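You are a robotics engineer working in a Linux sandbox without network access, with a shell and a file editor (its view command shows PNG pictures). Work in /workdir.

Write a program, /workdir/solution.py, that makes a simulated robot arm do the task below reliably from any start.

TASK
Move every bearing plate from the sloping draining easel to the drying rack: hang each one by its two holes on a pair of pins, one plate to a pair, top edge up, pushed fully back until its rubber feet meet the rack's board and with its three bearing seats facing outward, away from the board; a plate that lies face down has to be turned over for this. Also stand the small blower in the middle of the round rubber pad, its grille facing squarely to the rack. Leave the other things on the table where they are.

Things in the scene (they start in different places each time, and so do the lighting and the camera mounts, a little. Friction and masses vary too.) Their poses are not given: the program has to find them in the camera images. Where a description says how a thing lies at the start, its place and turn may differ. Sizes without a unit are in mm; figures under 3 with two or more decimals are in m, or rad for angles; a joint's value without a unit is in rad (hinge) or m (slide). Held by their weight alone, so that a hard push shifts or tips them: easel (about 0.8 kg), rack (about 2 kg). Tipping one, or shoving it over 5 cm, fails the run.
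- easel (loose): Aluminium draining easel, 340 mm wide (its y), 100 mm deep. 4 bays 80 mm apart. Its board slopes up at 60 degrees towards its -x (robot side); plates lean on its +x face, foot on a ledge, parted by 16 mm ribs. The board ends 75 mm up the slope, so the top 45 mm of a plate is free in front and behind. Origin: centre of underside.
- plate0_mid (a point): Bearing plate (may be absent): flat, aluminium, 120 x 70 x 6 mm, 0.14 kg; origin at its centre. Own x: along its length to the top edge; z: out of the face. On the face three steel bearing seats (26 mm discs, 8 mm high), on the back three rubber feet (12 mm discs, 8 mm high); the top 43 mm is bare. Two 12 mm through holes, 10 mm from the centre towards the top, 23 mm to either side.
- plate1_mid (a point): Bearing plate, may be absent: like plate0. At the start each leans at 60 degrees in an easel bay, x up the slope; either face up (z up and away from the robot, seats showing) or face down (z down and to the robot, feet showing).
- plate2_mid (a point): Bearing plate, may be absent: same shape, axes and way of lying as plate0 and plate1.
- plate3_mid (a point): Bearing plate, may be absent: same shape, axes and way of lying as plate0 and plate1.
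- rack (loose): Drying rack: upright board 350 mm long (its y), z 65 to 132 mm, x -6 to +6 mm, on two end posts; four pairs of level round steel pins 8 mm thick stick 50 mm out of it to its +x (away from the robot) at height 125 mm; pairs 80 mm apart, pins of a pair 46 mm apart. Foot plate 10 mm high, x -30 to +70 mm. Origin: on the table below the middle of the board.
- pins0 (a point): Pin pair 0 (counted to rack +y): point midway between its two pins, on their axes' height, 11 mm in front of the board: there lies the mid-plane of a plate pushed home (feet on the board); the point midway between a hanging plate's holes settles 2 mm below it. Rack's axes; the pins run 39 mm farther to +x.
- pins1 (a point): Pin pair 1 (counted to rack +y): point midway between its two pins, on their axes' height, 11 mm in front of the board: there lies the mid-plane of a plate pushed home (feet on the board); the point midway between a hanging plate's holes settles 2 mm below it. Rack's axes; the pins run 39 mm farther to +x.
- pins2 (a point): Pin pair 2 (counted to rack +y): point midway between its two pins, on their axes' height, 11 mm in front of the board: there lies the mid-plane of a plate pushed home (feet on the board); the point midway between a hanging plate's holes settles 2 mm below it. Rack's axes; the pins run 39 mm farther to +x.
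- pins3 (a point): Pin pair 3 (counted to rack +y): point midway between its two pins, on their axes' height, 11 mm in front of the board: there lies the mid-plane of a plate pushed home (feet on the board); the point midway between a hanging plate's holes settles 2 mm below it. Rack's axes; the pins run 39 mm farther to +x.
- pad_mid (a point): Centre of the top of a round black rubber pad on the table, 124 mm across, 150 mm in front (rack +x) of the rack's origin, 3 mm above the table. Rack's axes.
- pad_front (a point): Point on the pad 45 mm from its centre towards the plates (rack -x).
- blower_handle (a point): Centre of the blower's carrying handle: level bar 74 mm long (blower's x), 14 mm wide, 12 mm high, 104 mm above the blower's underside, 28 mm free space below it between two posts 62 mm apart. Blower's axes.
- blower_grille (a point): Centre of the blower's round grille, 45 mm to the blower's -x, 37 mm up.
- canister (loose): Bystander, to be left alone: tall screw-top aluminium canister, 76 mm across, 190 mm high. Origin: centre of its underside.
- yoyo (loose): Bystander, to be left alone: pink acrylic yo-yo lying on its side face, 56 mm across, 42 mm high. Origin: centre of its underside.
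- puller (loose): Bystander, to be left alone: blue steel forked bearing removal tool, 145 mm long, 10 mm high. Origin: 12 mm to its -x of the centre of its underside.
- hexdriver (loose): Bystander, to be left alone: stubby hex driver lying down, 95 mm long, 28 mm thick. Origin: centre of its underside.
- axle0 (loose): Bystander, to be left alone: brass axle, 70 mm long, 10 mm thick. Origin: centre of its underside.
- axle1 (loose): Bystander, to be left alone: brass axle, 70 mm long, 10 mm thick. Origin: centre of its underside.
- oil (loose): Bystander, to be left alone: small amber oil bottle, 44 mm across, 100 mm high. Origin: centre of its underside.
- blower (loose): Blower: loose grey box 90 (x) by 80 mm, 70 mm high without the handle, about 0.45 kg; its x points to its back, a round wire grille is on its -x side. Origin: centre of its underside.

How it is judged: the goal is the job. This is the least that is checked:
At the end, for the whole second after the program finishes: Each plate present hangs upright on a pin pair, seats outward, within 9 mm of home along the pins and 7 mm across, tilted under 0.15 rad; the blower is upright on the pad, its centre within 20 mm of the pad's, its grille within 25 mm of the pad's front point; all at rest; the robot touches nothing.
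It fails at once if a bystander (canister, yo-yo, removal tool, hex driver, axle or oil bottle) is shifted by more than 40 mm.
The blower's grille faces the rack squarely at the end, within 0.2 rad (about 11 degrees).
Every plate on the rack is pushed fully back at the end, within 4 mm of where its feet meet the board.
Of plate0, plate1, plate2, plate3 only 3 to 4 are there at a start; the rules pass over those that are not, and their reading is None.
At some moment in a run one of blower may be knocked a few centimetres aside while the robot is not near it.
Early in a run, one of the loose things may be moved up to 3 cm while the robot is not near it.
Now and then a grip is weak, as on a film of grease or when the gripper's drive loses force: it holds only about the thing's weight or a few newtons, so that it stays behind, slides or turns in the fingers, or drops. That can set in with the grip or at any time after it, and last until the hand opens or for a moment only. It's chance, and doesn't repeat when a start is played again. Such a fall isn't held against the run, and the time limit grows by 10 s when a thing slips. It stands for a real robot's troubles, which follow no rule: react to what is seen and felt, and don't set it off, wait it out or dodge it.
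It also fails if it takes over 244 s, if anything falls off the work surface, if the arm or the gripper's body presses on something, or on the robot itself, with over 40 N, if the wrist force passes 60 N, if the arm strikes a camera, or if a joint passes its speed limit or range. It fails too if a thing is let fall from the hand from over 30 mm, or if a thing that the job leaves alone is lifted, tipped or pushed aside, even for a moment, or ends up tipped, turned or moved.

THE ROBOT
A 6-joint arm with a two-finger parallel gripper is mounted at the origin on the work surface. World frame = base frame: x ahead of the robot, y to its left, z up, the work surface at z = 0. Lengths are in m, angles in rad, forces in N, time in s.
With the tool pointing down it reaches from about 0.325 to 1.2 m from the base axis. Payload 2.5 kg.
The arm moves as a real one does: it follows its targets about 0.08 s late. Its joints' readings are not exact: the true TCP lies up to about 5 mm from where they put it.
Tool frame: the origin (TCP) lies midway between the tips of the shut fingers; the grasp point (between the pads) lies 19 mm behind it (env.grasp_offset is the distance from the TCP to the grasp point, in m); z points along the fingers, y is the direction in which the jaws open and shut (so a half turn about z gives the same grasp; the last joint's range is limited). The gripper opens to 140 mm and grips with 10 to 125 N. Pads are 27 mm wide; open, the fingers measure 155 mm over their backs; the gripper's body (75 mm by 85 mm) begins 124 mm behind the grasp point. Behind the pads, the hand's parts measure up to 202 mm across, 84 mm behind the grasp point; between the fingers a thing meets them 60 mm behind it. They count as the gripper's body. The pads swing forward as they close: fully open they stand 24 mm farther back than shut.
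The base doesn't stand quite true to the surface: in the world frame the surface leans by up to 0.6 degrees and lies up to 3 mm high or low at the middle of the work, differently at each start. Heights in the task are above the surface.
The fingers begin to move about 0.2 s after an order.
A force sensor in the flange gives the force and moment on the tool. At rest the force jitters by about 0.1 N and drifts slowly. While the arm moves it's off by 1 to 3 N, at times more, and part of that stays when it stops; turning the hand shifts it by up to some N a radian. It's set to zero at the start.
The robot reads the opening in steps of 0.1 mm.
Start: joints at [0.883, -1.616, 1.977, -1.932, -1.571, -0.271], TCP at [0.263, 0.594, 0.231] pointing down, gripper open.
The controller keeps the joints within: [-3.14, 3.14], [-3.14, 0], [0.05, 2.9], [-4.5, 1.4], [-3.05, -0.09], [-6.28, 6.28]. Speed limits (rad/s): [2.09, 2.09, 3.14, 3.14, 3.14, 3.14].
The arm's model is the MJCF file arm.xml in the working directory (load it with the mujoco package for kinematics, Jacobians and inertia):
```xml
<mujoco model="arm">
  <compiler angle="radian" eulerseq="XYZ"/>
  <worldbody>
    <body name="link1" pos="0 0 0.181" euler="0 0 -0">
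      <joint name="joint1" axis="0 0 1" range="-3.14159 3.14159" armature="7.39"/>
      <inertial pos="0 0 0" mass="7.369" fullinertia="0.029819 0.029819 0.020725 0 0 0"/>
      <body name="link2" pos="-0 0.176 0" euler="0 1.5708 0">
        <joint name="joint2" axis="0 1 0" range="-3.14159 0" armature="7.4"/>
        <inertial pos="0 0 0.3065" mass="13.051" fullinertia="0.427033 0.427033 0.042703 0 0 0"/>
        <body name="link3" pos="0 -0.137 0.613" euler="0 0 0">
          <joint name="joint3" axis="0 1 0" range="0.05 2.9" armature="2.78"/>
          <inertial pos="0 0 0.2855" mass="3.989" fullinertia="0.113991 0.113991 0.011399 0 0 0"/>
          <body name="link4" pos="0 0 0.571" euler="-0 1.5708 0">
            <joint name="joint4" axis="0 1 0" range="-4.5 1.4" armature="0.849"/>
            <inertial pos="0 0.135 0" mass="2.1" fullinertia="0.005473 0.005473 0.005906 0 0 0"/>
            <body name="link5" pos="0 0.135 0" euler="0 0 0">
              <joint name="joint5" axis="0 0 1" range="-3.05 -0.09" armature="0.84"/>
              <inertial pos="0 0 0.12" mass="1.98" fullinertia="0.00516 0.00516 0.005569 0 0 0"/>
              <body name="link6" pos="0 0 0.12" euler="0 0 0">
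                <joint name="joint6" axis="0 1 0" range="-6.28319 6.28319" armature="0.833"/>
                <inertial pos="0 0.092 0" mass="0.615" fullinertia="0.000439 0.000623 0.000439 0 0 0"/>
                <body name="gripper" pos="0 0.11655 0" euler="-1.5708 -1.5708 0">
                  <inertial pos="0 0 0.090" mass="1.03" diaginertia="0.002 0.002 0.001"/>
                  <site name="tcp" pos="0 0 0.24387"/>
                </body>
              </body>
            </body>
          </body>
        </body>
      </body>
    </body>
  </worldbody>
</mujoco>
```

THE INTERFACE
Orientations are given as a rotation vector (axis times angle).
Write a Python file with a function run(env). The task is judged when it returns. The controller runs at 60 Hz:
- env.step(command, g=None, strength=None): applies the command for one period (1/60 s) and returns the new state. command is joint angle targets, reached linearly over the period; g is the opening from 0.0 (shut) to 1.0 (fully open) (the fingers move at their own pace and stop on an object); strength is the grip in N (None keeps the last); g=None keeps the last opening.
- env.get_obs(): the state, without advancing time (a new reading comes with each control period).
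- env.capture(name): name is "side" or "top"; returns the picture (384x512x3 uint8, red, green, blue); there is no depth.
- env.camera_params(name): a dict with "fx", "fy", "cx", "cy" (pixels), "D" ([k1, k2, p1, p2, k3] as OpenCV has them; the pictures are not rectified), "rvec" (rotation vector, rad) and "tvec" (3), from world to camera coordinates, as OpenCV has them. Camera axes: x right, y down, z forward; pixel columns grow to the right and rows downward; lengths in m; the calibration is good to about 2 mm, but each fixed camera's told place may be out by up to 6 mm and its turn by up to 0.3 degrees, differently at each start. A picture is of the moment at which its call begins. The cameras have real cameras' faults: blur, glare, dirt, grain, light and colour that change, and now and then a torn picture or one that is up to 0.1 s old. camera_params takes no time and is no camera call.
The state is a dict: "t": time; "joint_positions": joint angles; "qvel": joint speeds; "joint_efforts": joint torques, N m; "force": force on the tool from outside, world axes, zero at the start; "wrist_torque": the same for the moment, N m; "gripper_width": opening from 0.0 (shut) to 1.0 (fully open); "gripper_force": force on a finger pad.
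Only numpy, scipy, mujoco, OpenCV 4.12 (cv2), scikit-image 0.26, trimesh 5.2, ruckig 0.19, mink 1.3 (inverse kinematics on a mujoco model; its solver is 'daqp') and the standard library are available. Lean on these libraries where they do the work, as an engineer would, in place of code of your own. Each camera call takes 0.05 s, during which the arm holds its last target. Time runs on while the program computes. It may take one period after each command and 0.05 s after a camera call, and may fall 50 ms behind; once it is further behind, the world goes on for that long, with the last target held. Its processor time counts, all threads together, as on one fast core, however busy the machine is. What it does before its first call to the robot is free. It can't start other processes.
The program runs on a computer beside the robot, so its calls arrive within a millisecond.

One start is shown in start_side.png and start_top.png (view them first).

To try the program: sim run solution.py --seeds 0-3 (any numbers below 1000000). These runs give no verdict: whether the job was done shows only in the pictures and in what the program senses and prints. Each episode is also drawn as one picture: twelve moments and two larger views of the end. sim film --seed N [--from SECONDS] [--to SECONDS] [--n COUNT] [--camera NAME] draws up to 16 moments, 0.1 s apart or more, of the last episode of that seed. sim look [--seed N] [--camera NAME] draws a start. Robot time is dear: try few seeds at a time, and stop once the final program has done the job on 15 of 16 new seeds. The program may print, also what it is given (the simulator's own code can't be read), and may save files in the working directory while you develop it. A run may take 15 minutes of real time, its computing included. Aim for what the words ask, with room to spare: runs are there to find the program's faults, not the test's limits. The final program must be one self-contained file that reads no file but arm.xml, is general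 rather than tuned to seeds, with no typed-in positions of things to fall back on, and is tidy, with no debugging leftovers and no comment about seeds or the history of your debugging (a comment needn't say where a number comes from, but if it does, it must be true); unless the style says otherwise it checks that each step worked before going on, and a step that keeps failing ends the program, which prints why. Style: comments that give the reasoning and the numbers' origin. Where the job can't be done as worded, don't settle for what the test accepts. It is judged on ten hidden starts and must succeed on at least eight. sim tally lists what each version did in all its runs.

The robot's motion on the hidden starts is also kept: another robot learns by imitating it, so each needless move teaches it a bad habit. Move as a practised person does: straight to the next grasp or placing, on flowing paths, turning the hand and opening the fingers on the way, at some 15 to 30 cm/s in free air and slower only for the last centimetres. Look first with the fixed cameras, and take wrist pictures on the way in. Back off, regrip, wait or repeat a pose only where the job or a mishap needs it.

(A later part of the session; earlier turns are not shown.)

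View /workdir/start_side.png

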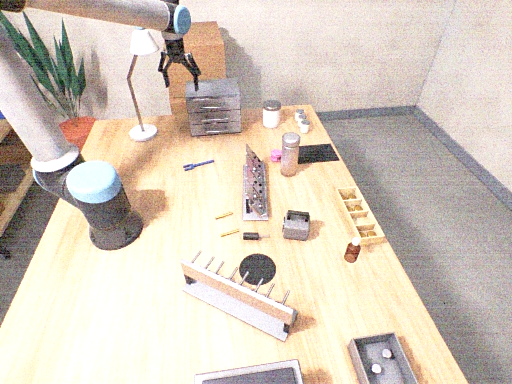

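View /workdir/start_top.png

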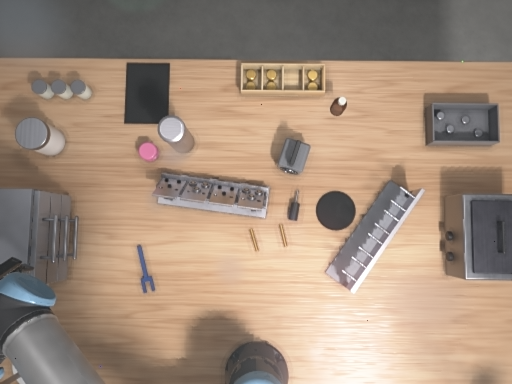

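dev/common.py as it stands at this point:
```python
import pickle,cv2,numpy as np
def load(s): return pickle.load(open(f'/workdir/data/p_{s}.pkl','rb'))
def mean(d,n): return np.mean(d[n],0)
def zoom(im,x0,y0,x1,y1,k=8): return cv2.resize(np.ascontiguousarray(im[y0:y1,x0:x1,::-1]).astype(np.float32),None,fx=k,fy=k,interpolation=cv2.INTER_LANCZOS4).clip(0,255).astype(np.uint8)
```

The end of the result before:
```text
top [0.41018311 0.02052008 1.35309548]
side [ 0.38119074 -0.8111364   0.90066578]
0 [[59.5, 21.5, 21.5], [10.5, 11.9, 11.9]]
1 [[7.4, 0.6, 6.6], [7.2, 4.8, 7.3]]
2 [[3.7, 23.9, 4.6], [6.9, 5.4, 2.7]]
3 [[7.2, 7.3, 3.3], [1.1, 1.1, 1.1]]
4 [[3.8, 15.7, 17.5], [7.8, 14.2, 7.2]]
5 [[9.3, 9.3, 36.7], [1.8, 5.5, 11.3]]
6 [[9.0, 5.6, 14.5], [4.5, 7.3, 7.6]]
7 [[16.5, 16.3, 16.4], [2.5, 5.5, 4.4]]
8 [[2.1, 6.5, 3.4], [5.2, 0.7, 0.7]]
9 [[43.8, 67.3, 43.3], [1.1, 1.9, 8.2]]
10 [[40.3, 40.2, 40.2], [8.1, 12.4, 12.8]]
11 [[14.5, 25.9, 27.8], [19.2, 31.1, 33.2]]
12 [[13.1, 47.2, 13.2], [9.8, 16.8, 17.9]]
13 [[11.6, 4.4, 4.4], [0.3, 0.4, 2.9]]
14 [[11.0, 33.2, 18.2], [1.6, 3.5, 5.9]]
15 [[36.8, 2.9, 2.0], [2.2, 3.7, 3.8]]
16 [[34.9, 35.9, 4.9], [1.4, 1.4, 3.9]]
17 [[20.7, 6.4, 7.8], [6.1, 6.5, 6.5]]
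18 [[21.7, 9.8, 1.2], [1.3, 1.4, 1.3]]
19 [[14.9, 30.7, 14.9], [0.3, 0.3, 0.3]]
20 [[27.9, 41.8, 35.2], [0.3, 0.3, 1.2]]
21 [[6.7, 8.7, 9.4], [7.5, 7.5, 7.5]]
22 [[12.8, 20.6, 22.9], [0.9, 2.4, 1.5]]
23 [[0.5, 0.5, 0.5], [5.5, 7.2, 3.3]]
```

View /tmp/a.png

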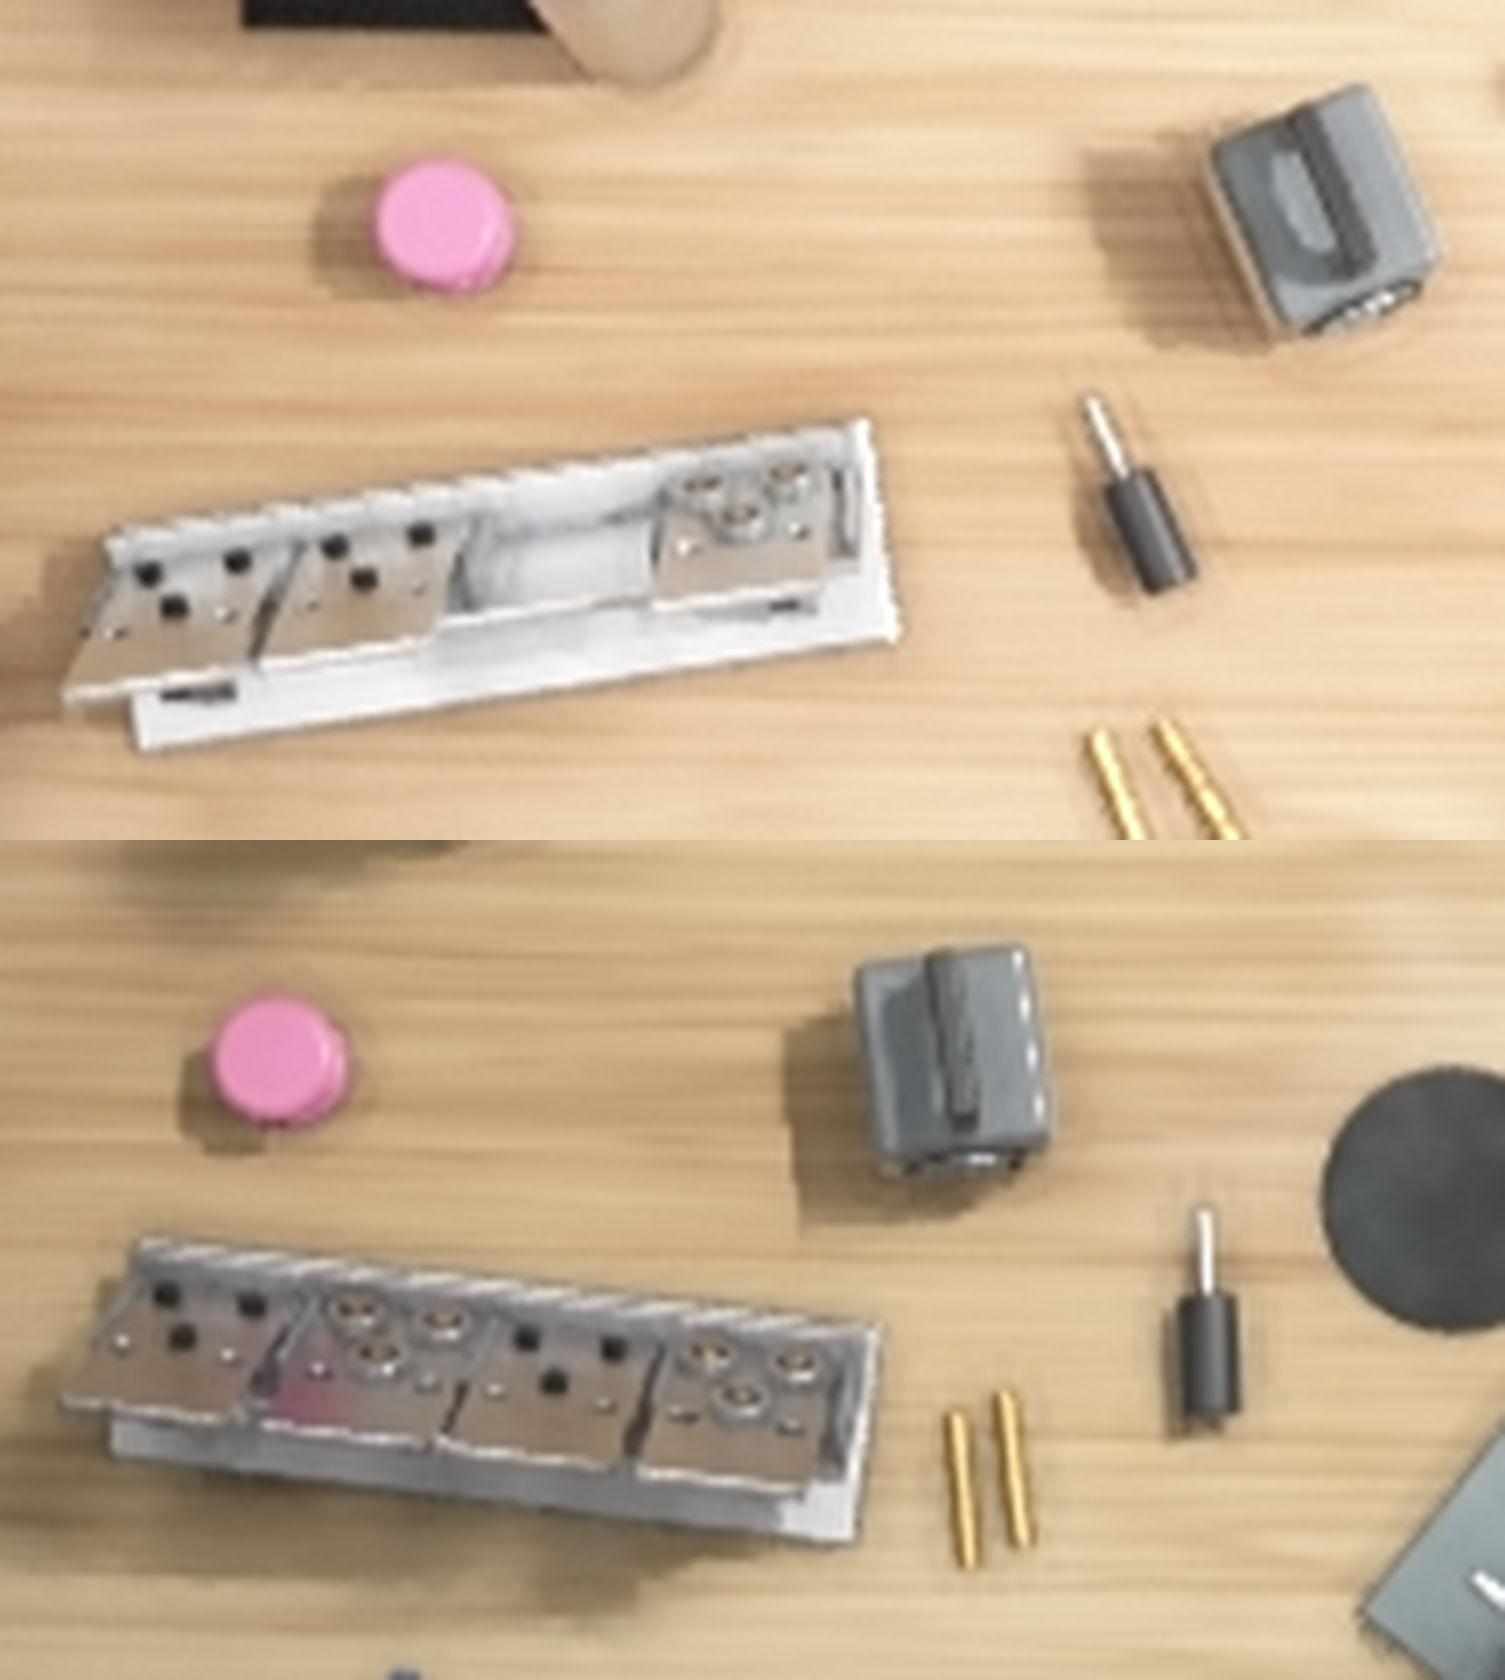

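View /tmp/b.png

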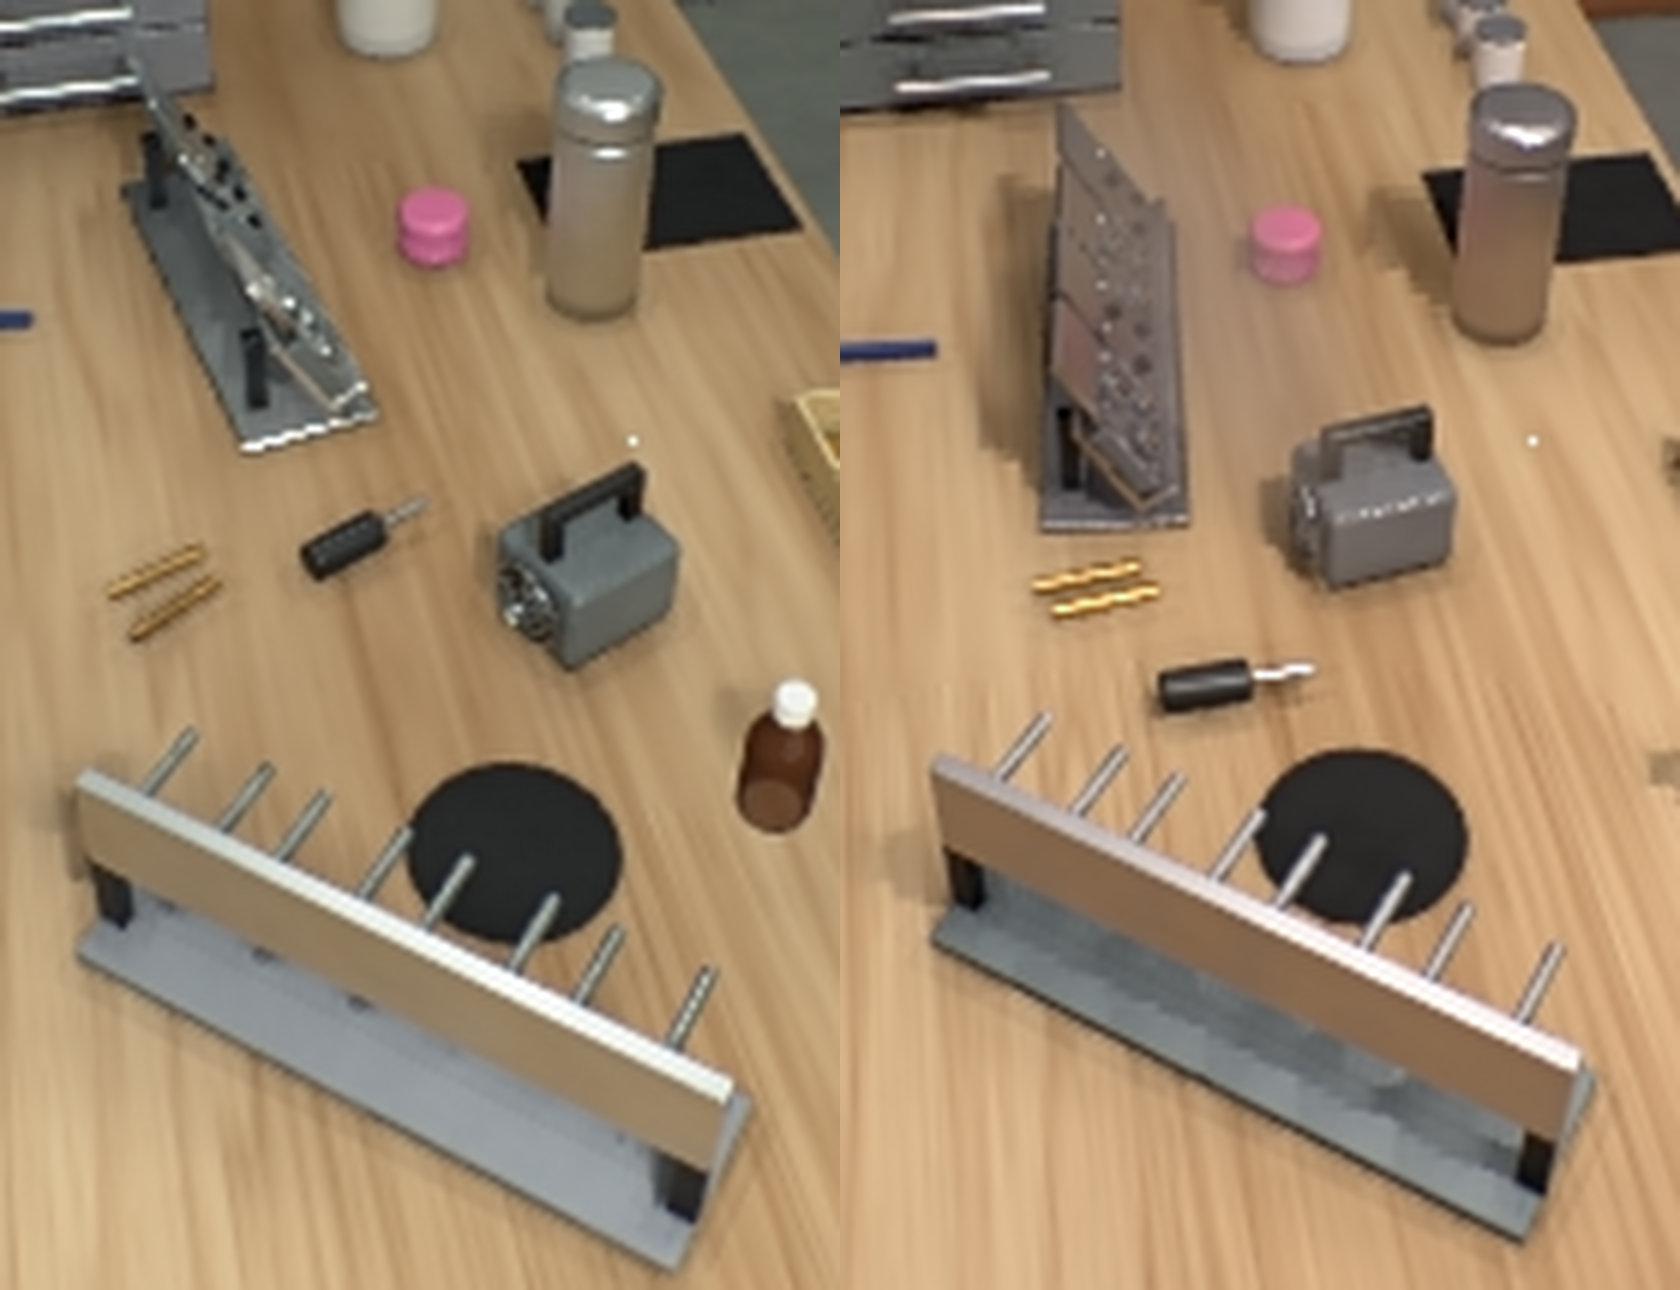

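```bash
cd /workdir/dev; cat > t1.py <<'E'
from common import *
rows=[]
for s in (0,8,9,11):
    d=load(s); rows.append(np.hstack([i[80:300,80:430,::-1] for i in d['top']]+[d['side'][0][110:330,100:400,::-1]]))
cv2.imwrite('/tmp/a.png',np.vstack(rows))
out=[]
for s in range(24):
    d=load(s); im=cv2.GaussianBlur(mean(d,'top').astype(np.float32),(0,0),1)
    c=(im[...,0]-im[...,2])/(im.sum(2)/3+5)
    sm=cv2.resize(c,None,fx=.25,fy=.25,interpolation=cv2.INTER_AREA)
    from scipy import ndimage as ni
    bg=cv2.resize(cv2.GaussianBlur(ni.percentile_filter(sm,65,21),(0,0),3),c.shape[::-1])
    out.append((np.clip(1-c/np.maximum(bg,.05),0,1)*255)[80:300,80:430].astype(np.uint8))
cv2.imwrite('/tmp/b.png',np.vstack([np.hstack(out[i*4:i*4+4]) for i in range(6)]))
E
python t1.py
```

View /tmp/a.png

View /tmp/b.png

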